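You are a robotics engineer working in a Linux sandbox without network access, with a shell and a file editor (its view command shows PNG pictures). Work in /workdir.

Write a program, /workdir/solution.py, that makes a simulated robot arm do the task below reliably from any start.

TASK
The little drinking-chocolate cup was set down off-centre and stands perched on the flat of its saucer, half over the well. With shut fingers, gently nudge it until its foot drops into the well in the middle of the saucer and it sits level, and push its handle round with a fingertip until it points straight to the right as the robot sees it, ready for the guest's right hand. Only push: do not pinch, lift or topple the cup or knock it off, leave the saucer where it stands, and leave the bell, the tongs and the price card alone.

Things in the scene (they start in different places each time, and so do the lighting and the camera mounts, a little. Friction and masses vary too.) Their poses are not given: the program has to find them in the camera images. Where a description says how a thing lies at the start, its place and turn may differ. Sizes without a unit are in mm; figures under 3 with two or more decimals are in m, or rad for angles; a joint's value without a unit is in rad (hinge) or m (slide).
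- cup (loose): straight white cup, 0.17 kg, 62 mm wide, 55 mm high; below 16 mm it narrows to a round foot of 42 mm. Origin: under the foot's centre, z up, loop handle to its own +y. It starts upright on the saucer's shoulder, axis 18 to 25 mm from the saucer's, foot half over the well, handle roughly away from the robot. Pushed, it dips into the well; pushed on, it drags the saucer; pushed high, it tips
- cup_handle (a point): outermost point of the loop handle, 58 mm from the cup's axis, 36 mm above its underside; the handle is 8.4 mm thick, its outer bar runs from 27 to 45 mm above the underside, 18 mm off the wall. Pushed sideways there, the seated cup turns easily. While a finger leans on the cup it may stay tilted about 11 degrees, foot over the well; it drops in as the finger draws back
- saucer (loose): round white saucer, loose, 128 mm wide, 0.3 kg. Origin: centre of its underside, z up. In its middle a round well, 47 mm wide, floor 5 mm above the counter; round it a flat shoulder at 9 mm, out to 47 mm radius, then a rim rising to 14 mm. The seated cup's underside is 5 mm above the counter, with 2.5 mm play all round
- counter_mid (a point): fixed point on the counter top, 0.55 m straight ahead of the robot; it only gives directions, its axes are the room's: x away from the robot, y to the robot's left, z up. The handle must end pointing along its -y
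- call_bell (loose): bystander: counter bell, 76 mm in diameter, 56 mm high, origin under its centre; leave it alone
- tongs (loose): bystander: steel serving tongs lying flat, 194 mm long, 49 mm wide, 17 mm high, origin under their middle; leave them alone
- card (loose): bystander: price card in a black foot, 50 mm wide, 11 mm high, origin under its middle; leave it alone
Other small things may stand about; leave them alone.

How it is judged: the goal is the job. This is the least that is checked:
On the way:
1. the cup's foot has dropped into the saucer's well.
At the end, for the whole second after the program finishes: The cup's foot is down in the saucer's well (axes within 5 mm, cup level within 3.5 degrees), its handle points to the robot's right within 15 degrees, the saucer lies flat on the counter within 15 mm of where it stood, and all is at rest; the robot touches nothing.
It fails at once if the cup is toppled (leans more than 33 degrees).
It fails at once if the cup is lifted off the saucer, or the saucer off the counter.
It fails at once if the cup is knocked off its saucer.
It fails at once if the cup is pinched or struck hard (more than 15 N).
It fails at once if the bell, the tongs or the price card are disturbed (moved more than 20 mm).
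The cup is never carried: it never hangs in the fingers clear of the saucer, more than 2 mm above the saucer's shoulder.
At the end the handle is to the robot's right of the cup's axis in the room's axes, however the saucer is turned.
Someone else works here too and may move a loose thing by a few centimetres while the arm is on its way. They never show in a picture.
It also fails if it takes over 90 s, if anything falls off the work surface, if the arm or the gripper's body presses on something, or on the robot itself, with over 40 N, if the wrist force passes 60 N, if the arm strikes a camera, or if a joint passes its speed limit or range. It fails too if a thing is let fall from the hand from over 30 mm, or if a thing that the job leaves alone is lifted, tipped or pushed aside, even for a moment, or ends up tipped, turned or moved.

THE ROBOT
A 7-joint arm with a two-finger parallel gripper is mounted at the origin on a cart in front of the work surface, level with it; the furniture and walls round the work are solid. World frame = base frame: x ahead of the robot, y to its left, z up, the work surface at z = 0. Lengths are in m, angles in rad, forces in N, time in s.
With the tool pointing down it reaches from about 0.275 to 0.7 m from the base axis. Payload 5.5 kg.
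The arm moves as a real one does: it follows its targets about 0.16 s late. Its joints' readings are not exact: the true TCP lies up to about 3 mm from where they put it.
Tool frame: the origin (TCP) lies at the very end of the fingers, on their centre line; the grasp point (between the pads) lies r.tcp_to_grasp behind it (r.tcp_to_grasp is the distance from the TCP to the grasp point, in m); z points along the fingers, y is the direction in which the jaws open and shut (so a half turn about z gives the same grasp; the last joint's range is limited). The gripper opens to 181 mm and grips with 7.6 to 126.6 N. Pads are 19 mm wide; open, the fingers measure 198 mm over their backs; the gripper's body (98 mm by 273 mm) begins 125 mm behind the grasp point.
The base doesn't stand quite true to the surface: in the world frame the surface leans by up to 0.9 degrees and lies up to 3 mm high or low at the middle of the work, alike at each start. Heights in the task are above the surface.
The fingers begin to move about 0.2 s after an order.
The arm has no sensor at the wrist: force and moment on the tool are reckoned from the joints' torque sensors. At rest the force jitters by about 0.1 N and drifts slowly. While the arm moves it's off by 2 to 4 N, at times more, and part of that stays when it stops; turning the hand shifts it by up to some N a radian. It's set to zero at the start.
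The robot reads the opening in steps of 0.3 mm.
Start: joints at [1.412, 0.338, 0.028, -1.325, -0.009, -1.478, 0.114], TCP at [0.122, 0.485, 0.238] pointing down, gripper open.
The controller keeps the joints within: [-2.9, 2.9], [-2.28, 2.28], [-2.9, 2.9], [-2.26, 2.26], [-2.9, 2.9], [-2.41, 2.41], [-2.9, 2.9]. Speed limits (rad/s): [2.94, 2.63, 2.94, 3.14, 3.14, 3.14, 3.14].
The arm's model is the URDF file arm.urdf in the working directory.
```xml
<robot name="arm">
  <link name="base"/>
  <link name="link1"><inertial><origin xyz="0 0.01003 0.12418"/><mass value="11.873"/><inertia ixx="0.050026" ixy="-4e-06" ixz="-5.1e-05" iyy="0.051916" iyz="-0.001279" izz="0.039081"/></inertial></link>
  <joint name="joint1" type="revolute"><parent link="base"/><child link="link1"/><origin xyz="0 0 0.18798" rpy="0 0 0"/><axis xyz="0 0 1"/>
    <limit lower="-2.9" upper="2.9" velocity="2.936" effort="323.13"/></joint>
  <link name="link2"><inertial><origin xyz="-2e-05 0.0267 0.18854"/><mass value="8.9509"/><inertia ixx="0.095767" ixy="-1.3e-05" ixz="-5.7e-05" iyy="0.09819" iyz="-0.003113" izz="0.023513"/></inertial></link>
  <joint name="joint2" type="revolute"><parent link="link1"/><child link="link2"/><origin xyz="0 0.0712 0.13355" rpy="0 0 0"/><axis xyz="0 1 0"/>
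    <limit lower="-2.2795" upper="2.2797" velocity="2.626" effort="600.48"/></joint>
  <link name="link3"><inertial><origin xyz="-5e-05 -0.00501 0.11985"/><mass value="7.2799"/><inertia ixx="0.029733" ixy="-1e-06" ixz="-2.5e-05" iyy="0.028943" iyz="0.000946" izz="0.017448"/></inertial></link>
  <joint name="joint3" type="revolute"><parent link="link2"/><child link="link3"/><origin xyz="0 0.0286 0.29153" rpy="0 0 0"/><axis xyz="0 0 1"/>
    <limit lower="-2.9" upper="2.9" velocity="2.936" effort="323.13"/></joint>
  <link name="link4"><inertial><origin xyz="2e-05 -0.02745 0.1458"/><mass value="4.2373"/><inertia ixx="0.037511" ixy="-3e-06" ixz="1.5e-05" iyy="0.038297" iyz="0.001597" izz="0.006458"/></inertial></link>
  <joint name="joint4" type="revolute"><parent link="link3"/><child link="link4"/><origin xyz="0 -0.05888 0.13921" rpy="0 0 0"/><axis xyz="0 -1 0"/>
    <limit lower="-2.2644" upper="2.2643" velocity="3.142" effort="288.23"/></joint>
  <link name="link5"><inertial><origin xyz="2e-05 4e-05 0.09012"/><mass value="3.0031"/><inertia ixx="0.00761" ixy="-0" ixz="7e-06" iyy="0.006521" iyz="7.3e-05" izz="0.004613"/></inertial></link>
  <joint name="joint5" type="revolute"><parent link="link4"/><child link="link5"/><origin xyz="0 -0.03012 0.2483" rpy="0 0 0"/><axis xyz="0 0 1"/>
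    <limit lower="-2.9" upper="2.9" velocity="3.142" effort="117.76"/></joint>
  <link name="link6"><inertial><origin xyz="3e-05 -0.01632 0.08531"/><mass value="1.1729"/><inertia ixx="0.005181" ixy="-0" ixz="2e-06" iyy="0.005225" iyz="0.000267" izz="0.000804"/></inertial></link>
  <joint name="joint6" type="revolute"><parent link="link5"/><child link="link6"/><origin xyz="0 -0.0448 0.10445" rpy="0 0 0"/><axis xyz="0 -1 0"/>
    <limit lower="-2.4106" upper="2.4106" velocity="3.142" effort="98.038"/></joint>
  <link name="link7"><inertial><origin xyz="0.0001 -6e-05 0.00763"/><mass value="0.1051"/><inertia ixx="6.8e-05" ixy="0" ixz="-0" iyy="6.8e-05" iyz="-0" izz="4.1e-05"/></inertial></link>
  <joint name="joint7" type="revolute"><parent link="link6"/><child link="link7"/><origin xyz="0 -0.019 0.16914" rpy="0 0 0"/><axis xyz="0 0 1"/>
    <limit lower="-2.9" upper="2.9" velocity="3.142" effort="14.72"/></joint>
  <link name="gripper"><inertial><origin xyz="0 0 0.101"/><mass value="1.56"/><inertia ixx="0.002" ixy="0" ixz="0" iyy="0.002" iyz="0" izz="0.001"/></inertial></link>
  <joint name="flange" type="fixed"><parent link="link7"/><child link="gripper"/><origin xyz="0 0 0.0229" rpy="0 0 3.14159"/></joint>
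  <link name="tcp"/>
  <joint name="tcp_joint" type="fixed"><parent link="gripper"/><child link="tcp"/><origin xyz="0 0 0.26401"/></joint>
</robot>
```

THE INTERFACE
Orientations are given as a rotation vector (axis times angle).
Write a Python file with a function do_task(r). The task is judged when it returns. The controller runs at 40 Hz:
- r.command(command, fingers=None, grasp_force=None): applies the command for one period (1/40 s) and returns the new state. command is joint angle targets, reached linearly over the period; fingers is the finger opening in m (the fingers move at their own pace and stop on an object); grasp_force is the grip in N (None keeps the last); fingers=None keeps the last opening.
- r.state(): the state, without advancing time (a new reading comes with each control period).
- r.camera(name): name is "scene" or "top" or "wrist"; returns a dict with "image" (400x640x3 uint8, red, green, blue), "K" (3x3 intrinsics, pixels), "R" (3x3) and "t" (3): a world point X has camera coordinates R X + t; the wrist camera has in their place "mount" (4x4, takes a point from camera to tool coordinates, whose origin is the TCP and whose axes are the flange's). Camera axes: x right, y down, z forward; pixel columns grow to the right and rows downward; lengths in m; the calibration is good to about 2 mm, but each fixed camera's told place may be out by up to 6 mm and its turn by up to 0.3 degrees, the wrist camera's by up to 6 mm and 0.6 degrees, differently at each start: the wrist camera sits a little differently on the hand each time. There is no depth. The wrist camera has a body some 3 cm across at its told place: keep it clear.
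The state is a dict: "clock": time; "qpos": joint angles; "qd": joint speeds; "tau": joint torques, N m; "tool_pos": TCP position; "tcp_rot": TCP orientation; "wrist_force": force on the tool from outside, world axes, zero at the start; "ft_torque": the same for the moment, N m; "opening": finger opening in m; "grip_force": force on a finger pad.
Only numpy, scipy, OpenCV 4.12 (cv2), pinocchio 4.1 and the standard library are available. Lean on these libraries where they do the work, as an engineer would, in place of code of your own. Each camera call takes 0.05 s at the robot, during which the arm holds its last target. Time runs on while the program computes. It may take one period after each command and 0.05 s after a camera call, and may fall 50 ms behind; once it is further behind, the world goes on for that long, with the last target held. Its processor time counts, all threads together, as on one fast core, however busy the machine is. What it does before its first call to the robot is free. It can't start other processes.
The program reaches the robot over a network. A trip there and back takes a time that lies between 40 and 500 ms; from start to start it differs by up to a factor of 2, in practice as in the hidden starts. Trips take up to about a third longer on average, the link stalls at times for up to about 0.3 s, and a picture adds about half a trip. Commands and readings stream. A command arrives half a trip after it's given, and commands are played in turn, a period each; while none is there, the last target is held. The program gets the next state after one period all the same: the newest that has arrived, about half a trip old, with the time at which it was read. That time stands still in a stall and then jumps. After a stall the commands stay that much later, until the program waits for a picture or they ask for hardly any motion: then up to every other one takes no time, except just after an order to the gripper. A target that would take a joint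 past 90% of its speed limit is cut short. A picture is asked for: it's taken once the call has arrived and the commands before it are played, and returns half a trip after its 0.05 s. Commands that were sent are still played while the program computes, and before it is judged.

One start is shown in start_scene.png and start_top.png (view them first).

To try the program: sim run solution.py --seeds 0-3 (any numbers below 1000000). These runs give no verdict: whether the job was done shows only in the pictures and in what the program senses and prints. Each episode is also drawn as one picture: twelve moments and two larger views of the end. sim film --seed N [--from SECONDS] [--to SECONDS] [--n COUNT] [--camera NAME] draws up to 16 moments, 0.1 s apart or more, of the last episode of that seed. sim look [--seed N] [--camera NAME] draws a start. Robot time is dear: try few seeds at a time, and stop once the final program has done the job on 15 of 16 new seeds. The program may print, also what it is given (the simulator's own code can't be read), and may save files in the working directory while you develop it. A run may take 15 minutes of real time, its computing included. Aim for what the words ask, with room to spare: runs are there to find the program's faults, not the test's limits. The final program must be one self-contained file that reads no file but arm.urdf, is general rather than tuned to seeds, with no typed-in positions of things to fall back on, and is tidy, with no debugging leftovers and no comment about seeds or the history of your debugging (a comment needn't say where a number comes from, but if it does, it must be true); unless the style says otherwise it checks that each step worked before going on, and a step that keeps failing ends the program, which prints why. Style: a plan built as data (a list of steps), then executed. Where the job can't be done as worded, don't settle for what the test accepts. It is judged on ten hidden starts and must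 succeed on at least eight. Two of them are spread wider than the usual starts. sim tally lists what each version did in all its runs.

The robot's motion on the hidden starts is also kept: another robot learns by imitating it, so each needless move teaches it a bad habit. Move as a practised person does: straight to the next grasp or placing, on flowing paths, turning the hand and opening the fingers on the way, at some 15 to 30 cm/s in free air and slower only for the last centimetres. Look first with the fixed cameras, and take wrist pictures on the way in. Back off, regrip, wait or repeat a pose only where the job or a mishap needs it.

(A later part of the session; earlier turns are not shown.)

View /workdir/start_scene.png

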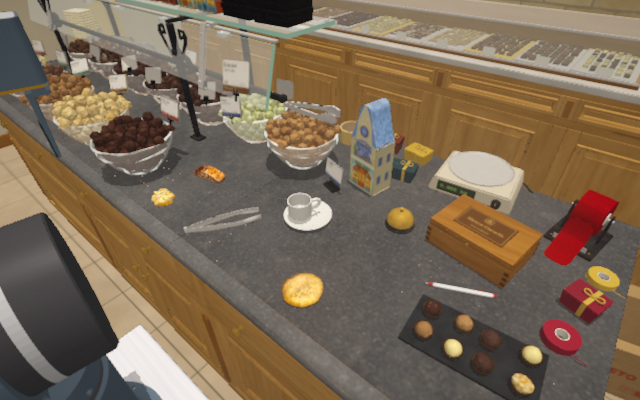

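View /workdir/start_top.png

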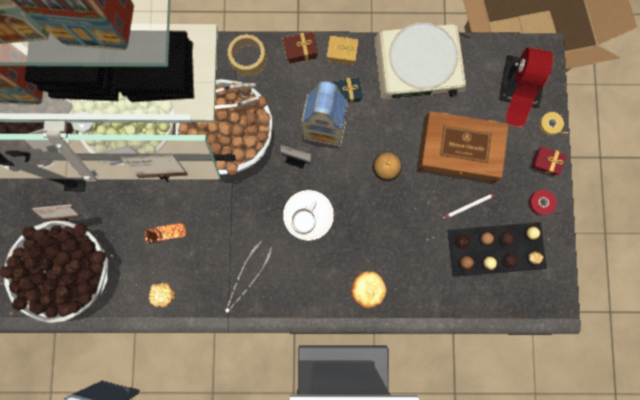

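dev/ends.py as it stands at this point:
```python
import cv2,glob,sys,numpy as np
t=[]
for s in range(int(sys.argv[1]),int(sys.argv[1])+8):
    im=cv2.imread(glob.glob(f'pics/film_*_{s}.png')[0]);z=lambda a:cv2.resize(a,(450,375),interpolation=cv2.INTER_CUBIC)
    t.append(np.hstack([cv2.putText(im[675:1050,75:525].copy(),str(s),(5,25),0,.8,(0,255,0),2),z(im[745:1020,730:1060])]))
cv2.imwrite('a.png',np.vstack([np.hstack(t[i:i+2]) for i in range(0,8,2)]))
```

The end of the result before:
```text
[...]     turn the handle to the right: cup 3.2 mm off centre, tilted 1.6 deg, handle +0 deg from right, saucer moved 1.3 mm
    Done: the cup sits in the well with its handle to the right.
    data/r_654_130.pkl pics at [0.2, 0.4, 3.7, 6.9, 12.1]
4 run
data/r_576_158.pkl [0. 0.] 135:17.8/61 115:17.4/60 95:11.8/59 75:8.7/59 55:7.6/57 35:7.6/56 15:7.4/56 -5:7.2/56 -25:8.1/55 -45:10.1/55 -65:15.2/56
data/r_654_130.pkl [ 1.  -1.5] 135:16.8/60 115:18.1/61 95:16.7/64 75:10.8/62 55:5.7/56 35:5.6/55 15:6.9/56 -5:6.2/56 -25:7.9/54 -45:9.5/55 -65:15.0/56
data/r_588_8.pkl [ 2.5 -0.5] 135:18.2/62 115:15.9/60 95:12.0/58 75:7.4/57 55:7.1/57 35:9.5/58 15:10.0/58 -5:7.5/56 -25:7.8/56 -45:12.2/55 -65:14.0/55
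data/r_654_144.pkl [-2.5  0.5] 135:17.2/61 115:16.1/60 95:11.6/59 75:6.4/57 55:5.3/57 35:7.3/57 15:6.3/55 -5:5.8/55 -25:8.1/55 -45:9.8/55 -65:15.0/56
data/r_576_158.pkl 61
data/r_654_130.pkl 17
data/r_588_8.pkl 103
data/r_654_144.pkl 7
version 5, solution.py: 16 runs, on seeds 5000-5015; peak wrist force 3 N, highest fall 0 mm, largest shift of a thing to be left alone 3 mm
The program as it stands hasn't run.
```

```bash
cd /workdir; for b in 7000 7008; do sim run solution.py --seeds $b-$((b+7)) | grep -v -e "done$" -e "printed:" -e drawn | sed 's/(forces smoothed.*limit)//'; python dev/ends.py $b; cp a.png pics/ends_$b.png; done; sim tally | tail -2
```

View /workdir/pics/ends_7000.png

View /workdir/pics/ends_7008.png

```text
seed 7000: ran (12.97 s, 0.11 s of it while the program computed)
  peaks : {'wrist_N': 2.43, 'joint_speed': 0.28}
    get a close view of the cup: cup 21.3 mm off centre, tilted 0.8 deg, handle +71 deg from right, saucer moved 0.0 mm
    nudge the cup into the well: cup 1.1 mm off centre, tilted 1.1 deg, handle +67 deg from right, saucer moved 2.1 mm
    turn the handle to the right: cup 1.6 mm off centre, tilted 0.8 deg, handle -1 deg from right, saucer moved 1.9 mm
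    Done: the cup sits in the well with its handle to the right.
seed 7001: ran (13.58 s, 0.18 s of it while the program computed)
  peaks : {'wrist_N': 2.4, 'joint_speed': 0.31}
    get a close view of the cup: cup 22.3 mm off centre, tilted 0.0 deg, handle +67 deg from right, saucer moved 0.0 mm
    nudge the cup into the well: cup 2.1 mm off centre, tilted 1.1 deg, handle +67 deg from right, saucer moved 2.8 mm
    turn the handle to the right: cup 1.8 mm off centre, tilted 0.8 deg, handle +1 deg from right, saucer moved 2.4 mm
    Done: the cup sits in the well with its handle to the right.
seed 7002: ran (13.38 s, 0.17 s of it while the program computed)
  peaks : {'wrist_N': 2.39, 'joint_speed': 0.27}
    get a close view of the cup: cup 23.3 mm off centre, tilted 0.8 deg, handle +107 deg from right, saucer moved 0.0 mm
    nudge the cup into the well: cup 2.5 mm off centre, tilted 0.0 deg, handle +105 deg from right, saucer moved 1.9 mm
    turn the handle to the right: cup 2.1 mm off centre, tilted 0.0 deg, handle +1 deg from right, saucer moved 1.5 mm
    Done: the cup sits in the well with its handle to the right.
seed 7003: ran (13.42 s, 0.18 s of it while the program computed)
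  peaks : {'wrist_N': 2.3, 'joint_speed': 0.33}
    get a close view of the cup: cup 19.3 mm off centre, tilted 0.0 deg, handle +73 deg from right, saucer moved 0.0 mm
    nudge the cup into the well: cup 2.5 mm off centre, tilted 0.8 deg, handle +74 deg from right, saucer moved 0.6 mm
    turn the handle to the right: cup 2.1 mm off centre, tilted 0.0 deg, handle +0 deg from right, saucer moved 0.6 mm
    Done: the cup sits in the well with its handle to the right.
seed 7004: ran (13.67 s, 0.17 s of it while the program computed)
  peaks : {'wrist_N': 2.66, 'joint_speed': 0.28}
    get a close view of the cup: cup 22.5 mm off centre, tilted 0.8 deg, handle +79 deg from right, saucer moved 0.0 mm
    nudge the cup into the well: cup 3.0 mm off centre, tilted 1.7 deg, handle +83 deg from right, saucer moved 2.1 mm
    turn the handle to the right: cup 1.6 mm off centre, tilted 1.7 deg, handle +1 deg from right, saucer moved 2.0 mm
    Done: the cup sits in the well with its handle to the right.
seed 7005: ran (13.6 s, 0.05 s of it while the program computed)
  peaks : {'wrist_N': 3.1, 'joint_speed': 0.3}
    get a close view of the cup: cup 22.5 mm off centre, tilted 0.8 deg, handle +108 deg from right, saucer moved 0.0 mm
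    nudge the cup into the well: cup 2.5 mm off centre, tilted 0.0 deg, handle +108 deg from right, saucer moved 2.4 mm
    turn the handle to the right: cup 2.1 mm off centre, tilted 0.0 deg, handle +1 deg from right, saucer moved 1.7 mm
    Done: the cup sits in the well with its handle to the right.
seed 7006: ran (14.55 s, 0.18 s of it while the program computed)
  peaks : {'wrist_N': 2.68, 'joint_speed': 0.32}
    get a close view of the cup: cup 23.3 mm off centre, tilted 0.8 deg, handle +105 deg from right, saucer moved 0.0 mm
    nudge the cup into the well: cup 0.5 mm off centre, tilted 0.0 deg, handle +106 deg from right, saucer moved 0.9 mm
    turn the handle to the right: cup 2.2 mm off centre, tilted 0.0 deg, handle +1 deg from right, saucer moved 2.3 mm
    Done: the cup sits in the well with its handle to the right.
seed 7007: ran (14.26 s, 0.12 s of it while the program computed)
  peaks : {'wrist_N': 2.48, 'joint_speed': 0.32}
    get a close view of the cup: cup 20.2 mm off centre, tilted 0.8 deg, handle +114 deg from right, saucer moved 0.0 mm
    nudge the cup into the well: cup 0.0 mm off centre, tilted 1.1 deg, handle +118 deg from right, saucer moved 2.0 mm
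    turn the handle to the right: cup 2.5 mm off centre, tilted 0.8 deg, handle +0 deg from right, saucer moved 1.7 mm
    Done: the cup sits in the well with its handle to the right.
8 run
seed 7008: ran (13.77 s, 0.19 s of it while the program computed)
  peaks : {'wrist_N': 2.45, 'joint_speed': 0.31}
    get a close view of the cup: cup 20.0 mm off centre, tilted 1.1 deg, handle +93 deg from right, saucer moved 0.0 mm
    nudge the cup into the well: cup 2.1 mm off centre, tilted 0.8 deg, handle +92 deg from right, saucer moved 1.5 mm
    turn the handle to the right: cup 2.7 mm off centre, tilted 1.1 deg, handle +1 deg from right, saucer moved 1.2 mm
    Done: the cup sits in the well with its handle to the right.
seed 7009: ran (14.07 s, 0.17 s of it while the program computed)
  peaks : {'wrist_N': 2.47, 'joint_speed': 0.33}
    get a close view of the cup: cup 23.4 mm off centre, tilted 1.7 deg, handle +107 deg from right, saucer moved 0.0 mm
    nudge the cup into the well: cup 1.8 mm off centre, tilted 1.7 deg, handle +108 deg from right, saucer moved 1.7 mm
    turn the handle to the right: cup 2.1 mm off centre, tilted 0.0 deg, handle +0 deg from right, saucer moved 1.7 mm
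    Done: the cup sits in the well with its handle to the right.
seed 7010: ran (13.28 s, 0.18 s of it while the program computed)
  peaks : {'wrist_N': 2.65, 'joint_speed': 0.26}
    get a close view of the cup: cup 19.7 mm off centre, tilted 1.1 deg, handle +84 deg from right, saucer moved 0.0 mm
    nudge the cup into the well: cup 2.5 mm off centre, tilted 0.8 deg, handle +81 deg from right, saucer moved 1.6 mm
    turn the handle to the right: cup 2.1 mm off centre, tilted 0.0 deg, handle +0 deg from right, saucer moved 0.8 mm
    Done: the cup sits in the well with its handle to the right.
seed 7011: ran (13.3 s, 0.17 s of it while the program computed)
  peaks : {'wrist_N': 2.72, 'joint_speed': 0.28}
    get a close view of the cup: cup 18.3 mm off centre, tilted 1.1 deg, handle +71 deg from right, saucer moved 0.0 mm
    nudge the cup into the well: cup 1.8 mm off centre, tilted 1.1 deg, handle +76 deg from right, saucer moved 2.0 mm
    turn the handle to the right: cup 2.9 mm off centre, tilted 1.1 deg, handle +0 deg from right, saucer moved 2.4 mm
    Done: the cup sits in the well with its handle to the right.
seed 7012: ran (13.49 s, 0.16 s of it while the program computed)
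  peaks : {'wrist_N': 2.45, 'joint_speed': 0.33}
    get a close view of the cup: cup 22.9 mm off centre, tilted 0.8 deg, handle +85 deg from right, saucer moved 0.0 mm
    nudge the cup into the well: cup 2.5 mm off centre, tilted 0.8 deg, handle +86 deg from right, saucer moved 1.1 mm
    turn the handle to the right: cup 2.5 mm off centre, tilted 1.1 deg, handle +1 deg from right, saucer moved 1.6 mm
    Done: the cup sits in the well with its handle to the right.
seed 7013: ran (13.45 s, 0.16 s of it while the program computed)
  peaks : {'wrist_N': 2.47, 'joint_speed': 0.26}
    get a close view of the cup: cup 23.0 mm off centre, tilted 1.1 deg, handle +58 deg from right, saucer moved 0.0 mm
    nudge the cup into the well: cup 3.0 mm off centre, tilted 1.6 deg, handle +58 deg from right, saucer moved 1.0 mm
    turn the handle to the right: cup 2.0 mm off centre, tilted 0.8 deg, handle +0 deg from right, saucer moved 1.4 mm
    Done: the cup sits in the well with its handle to the right.
seed 7014: ran (13.02 s, 0.17 s of it while the program computed)
  peaks : {'wrist_N': 2.46, 'joint_speed': 0.27}
    get a close view of the cup: cup 22.6 mm off centre, tilted 1.1 deg, handle +77 deg from right, saucer moved 0.0 mm
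    nudge the cup into the well: cup 0.5 mm off centre, tilted 1.1 deg, handle +77 deg from right, saucer moved 1.8 mm
    turn the handle to the right: cup 2.2 mm off centre, tilted 0.0 deg, handle +0 deg from right, saucer moved 1.7 mm
    Done: the cup sits in the well with its handle to the right.
seed 7015: ran (13.21 s, 0.16 s of it while the program computed)
  peaks : {'wrist_N': 2.26, 'joint_speed': 0.32}
    get a close view of the cup: cup 21.6 mm off centre, tilted 0.8 deg, handle +67 deg from right, saucer moved 0.0 mm
    nudge the cup into the well: cup 2.2 mm off centre, tilted 0.8 deg, handle +65 deg from right, saucer moved 0.4 mm
    turn the handle to the right: cup 2.5 mm off centre, tilted 1.6 deg, handle +1 deg from right, saucer moved 1.0 mm
    Done: the cup sits in the well with its handle to the right.
8 run
version 5, solution.py: 16 runs, on seeds 5000-5015; peak wrist force 3 N, highest fall 0 mm, largest shift of a thing to be left alone 3 mm
version 6, solution.py as it stands: 16 runs, on seeds 7000-7015; peak wrist force 3 N, highest fall 0 mm, largest shift of a thing to be left alone 3 mm
```

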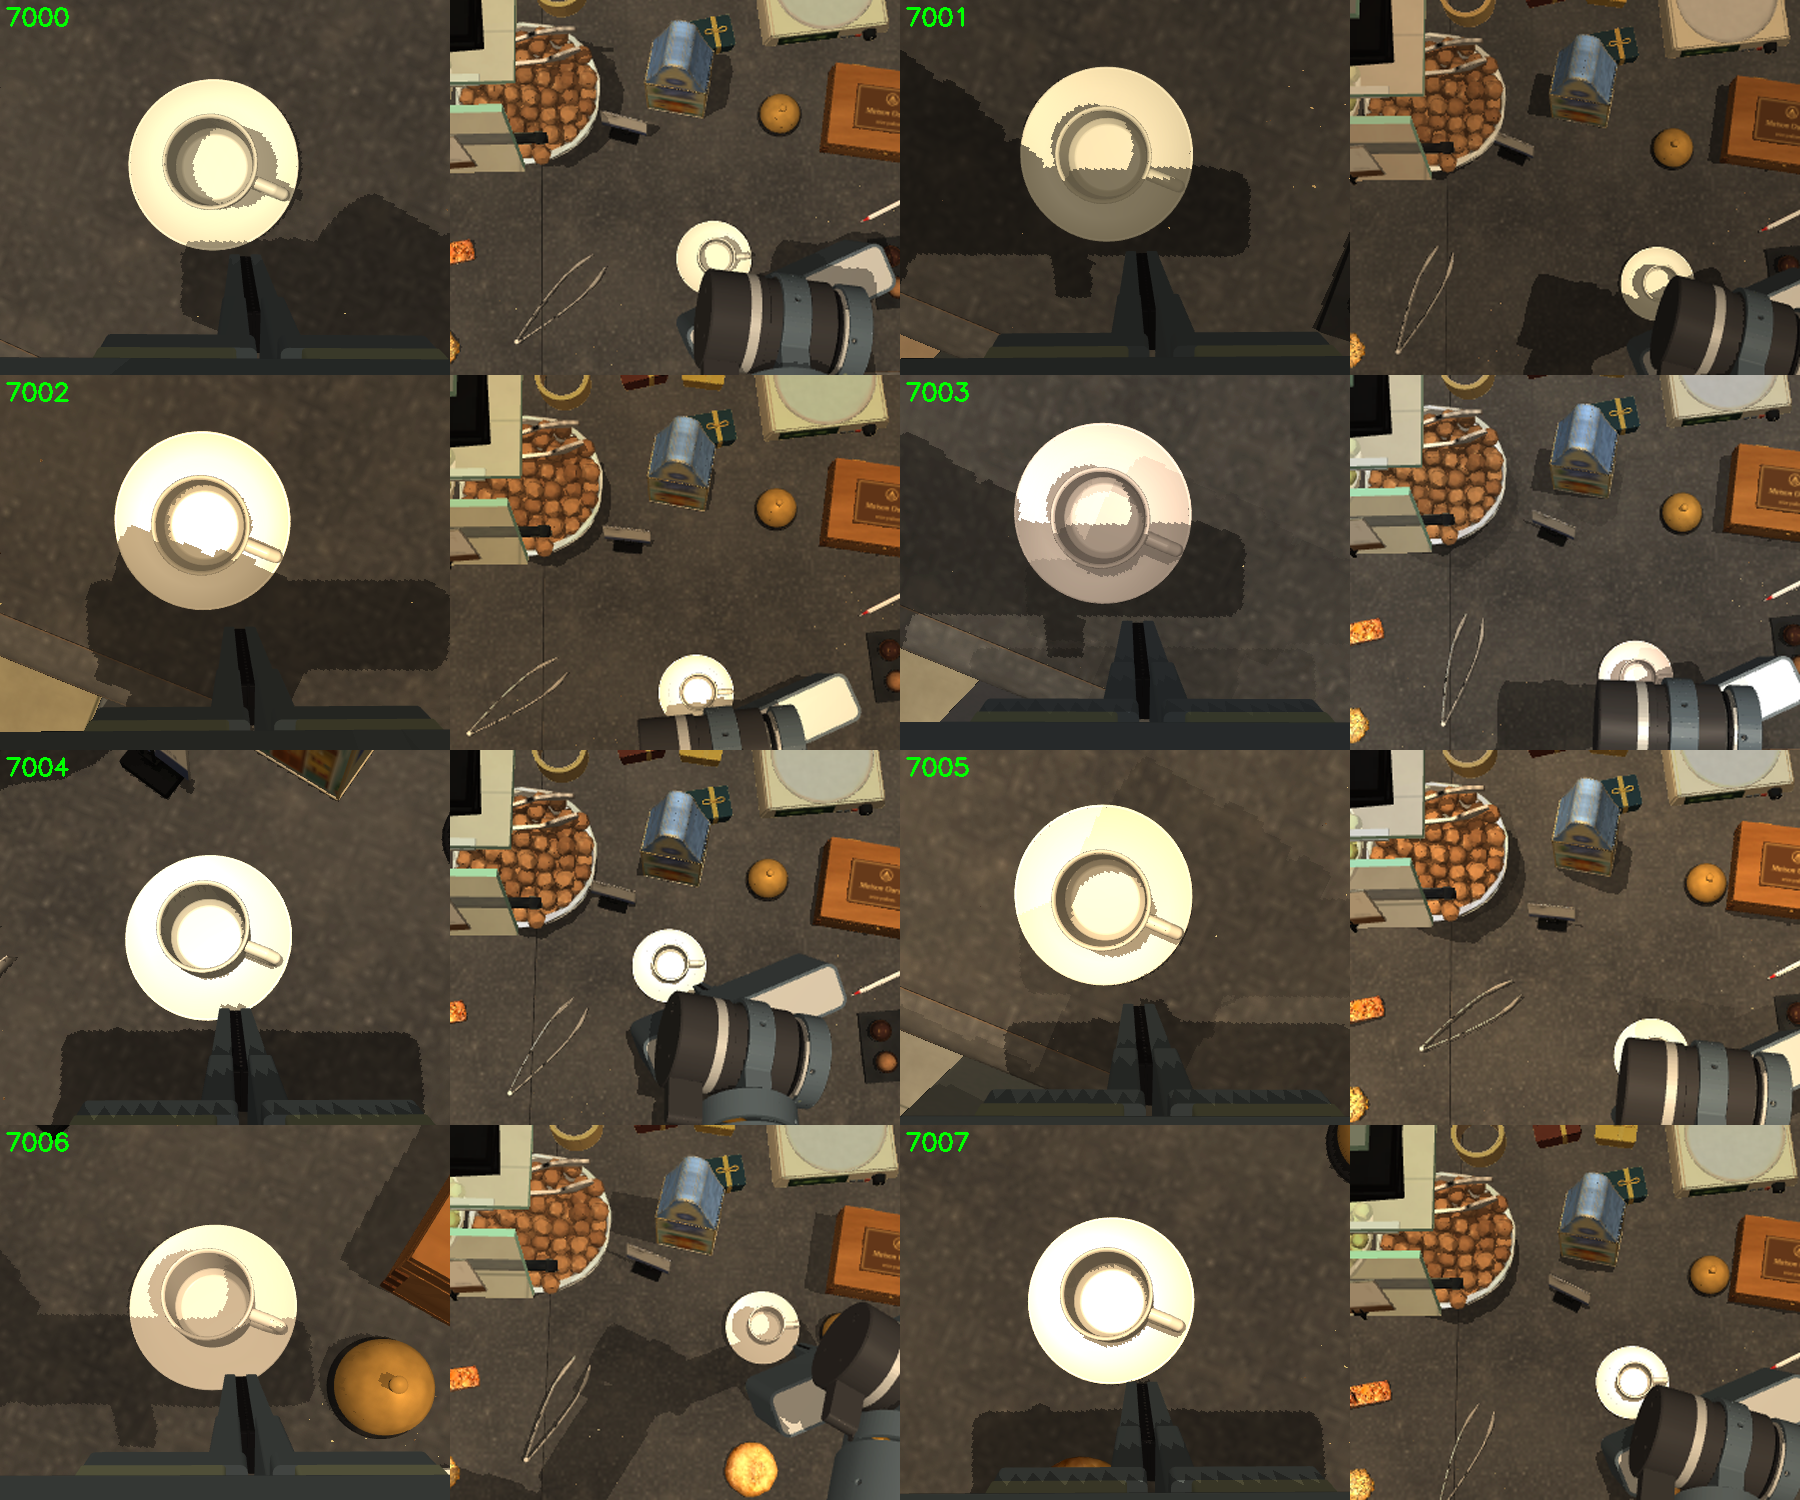

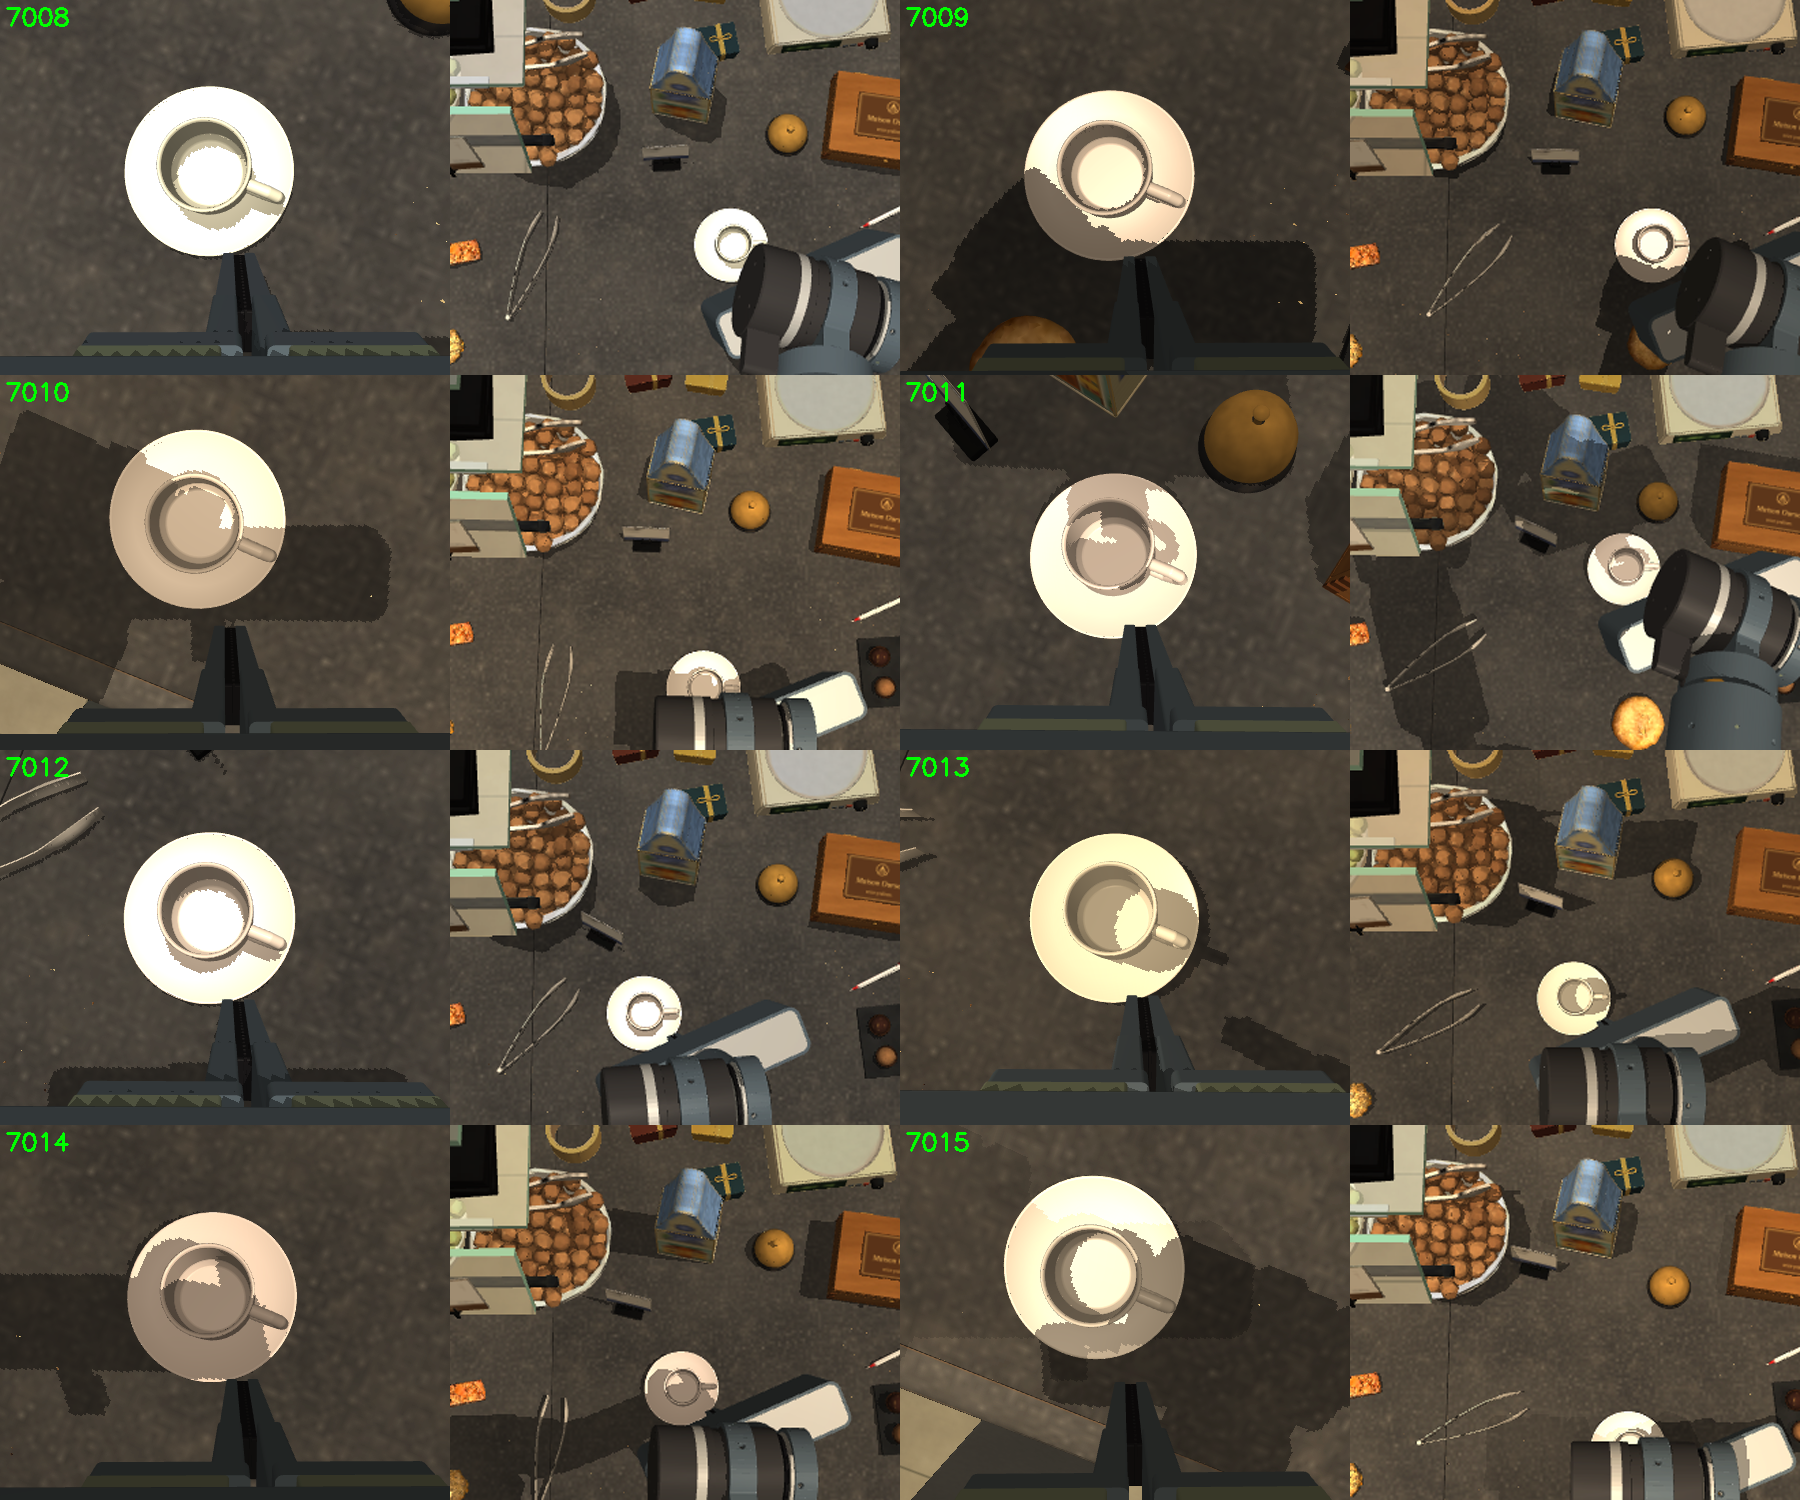

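```bash
cd /workdir; for s in $(seq 7000 7015); do f=$(sim film --seed $s --from 0 --to 12.9 --n 2 --camera top | awk '{print $2}'); mv $f data/se_$s.png; done; python -c "
import cv2,numpy as np
t=[]
for s in range(7000,7016):
    im=cv2.imread(f'data/se_{s}.png');a=cv2.cvtColor(im[:,:600],6);b=cv2.cvtColor(im[:,600:],6)
    t.append(cv2.putText(cv2.resize(np.dstack([b,b,a])[140:350,190:430],None,fx=2,fy=2,interpolation=cv2.INTER_CUBIC),str(s),(5,25),0,.8,(0,255,0),2))
cv2.imwrite('a.png',np.vstack([np.hstack(t[i:i+4]) for i in range(0,16,4)]))"
```

View /workdir/a.png

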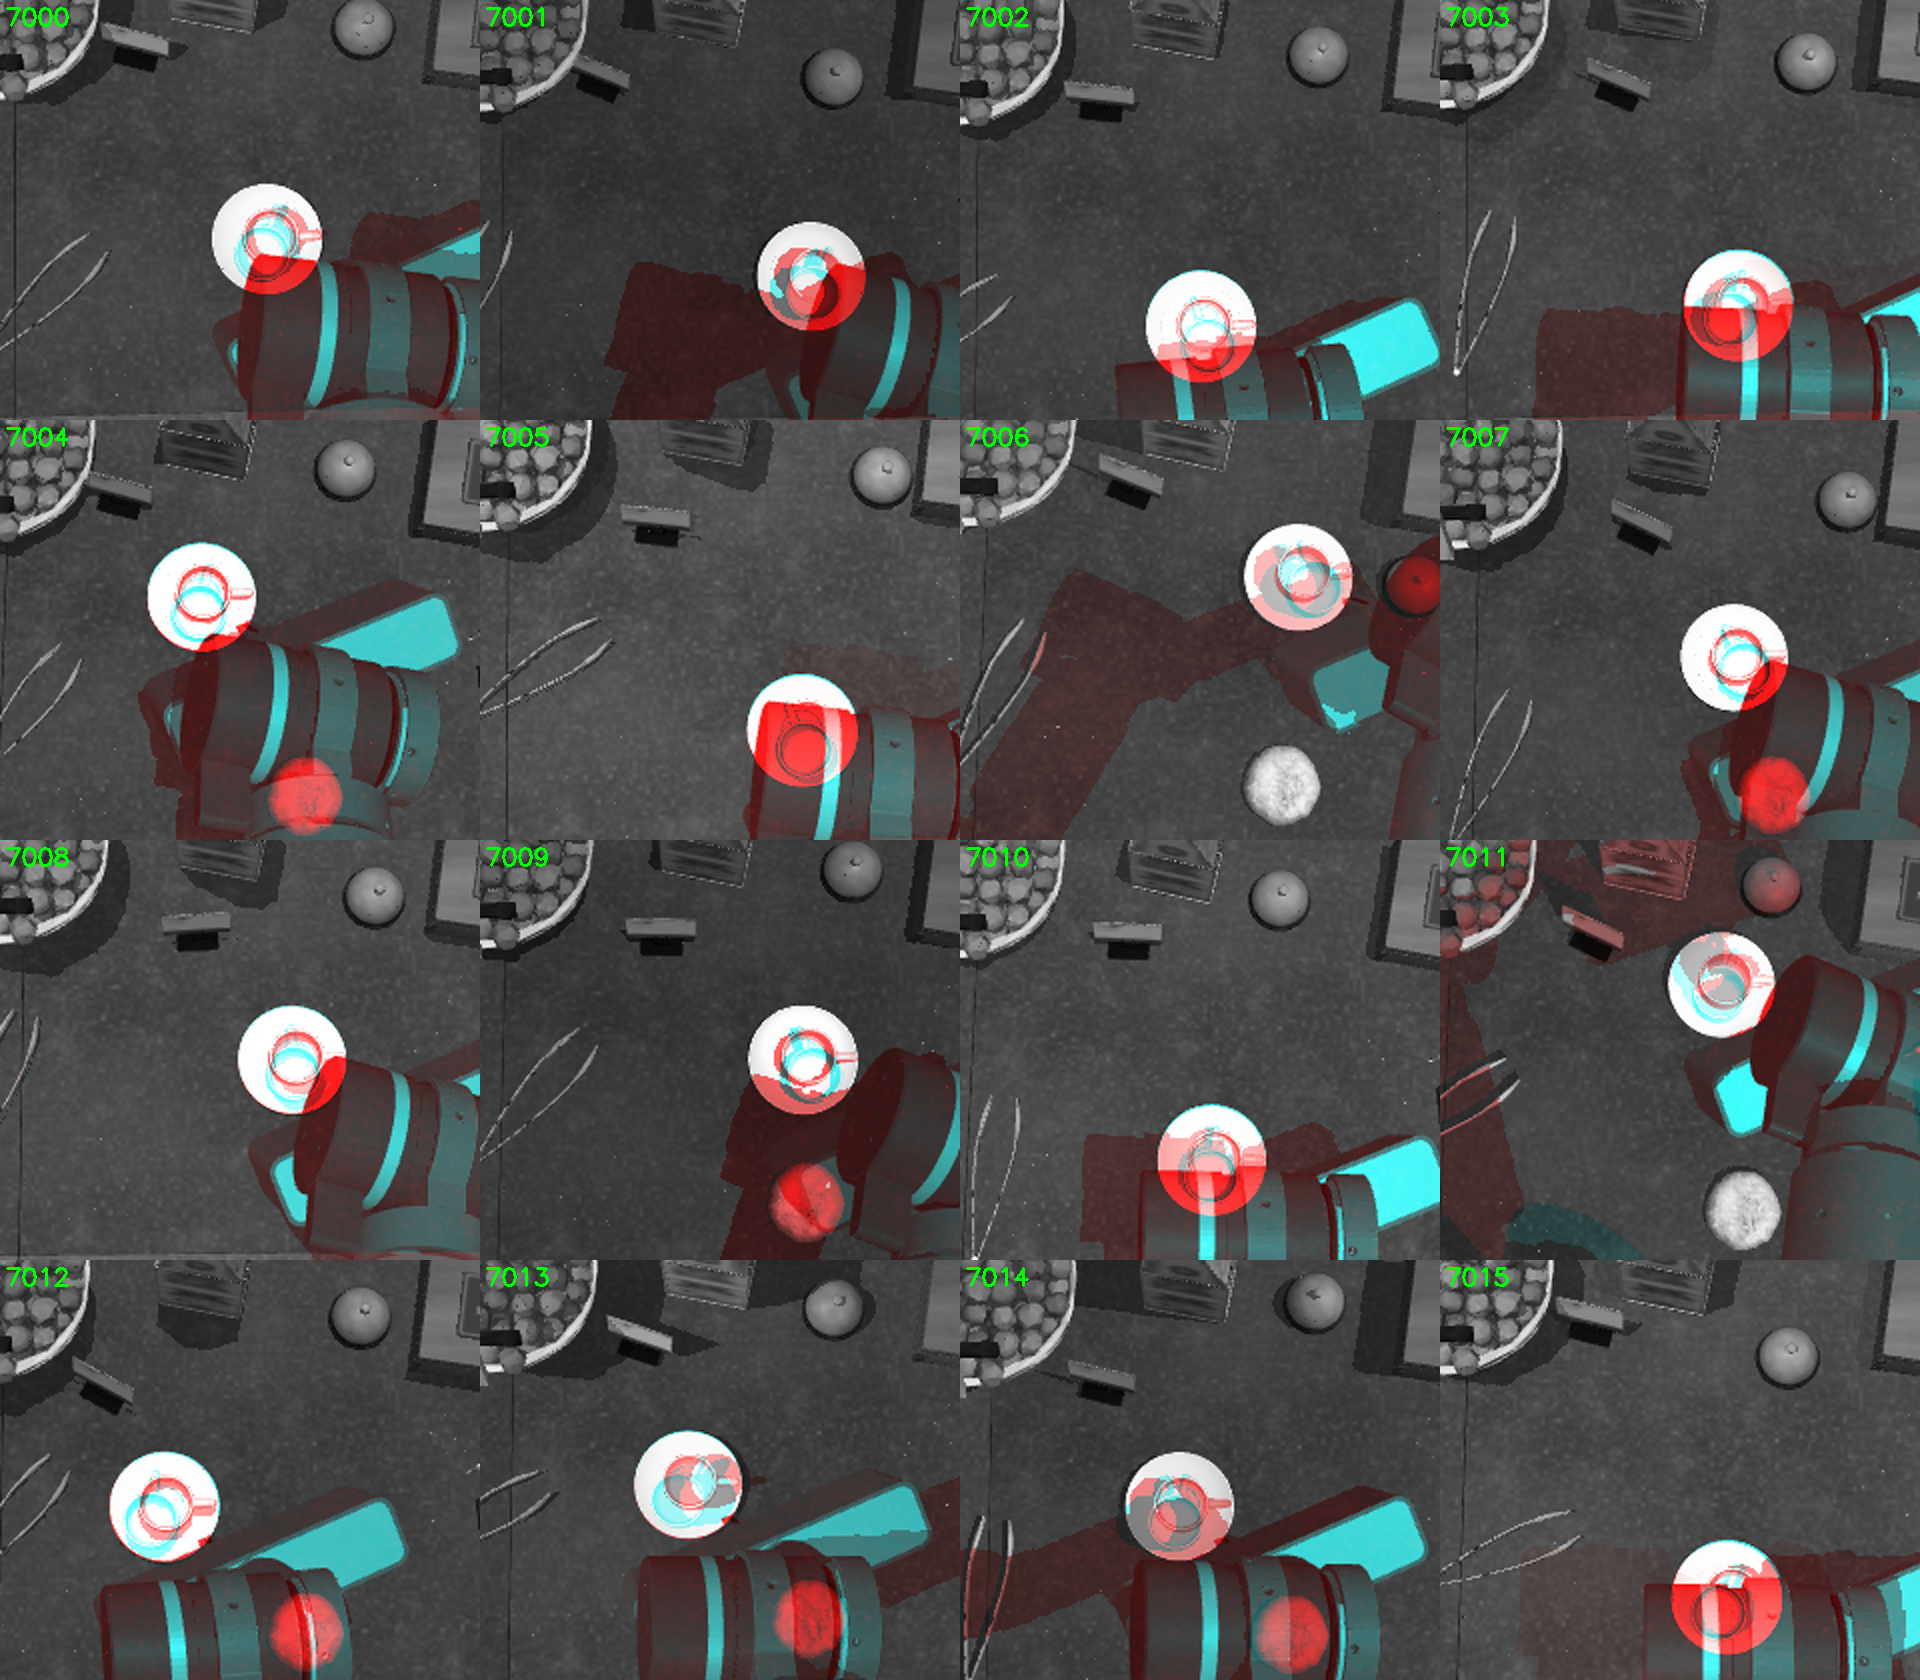

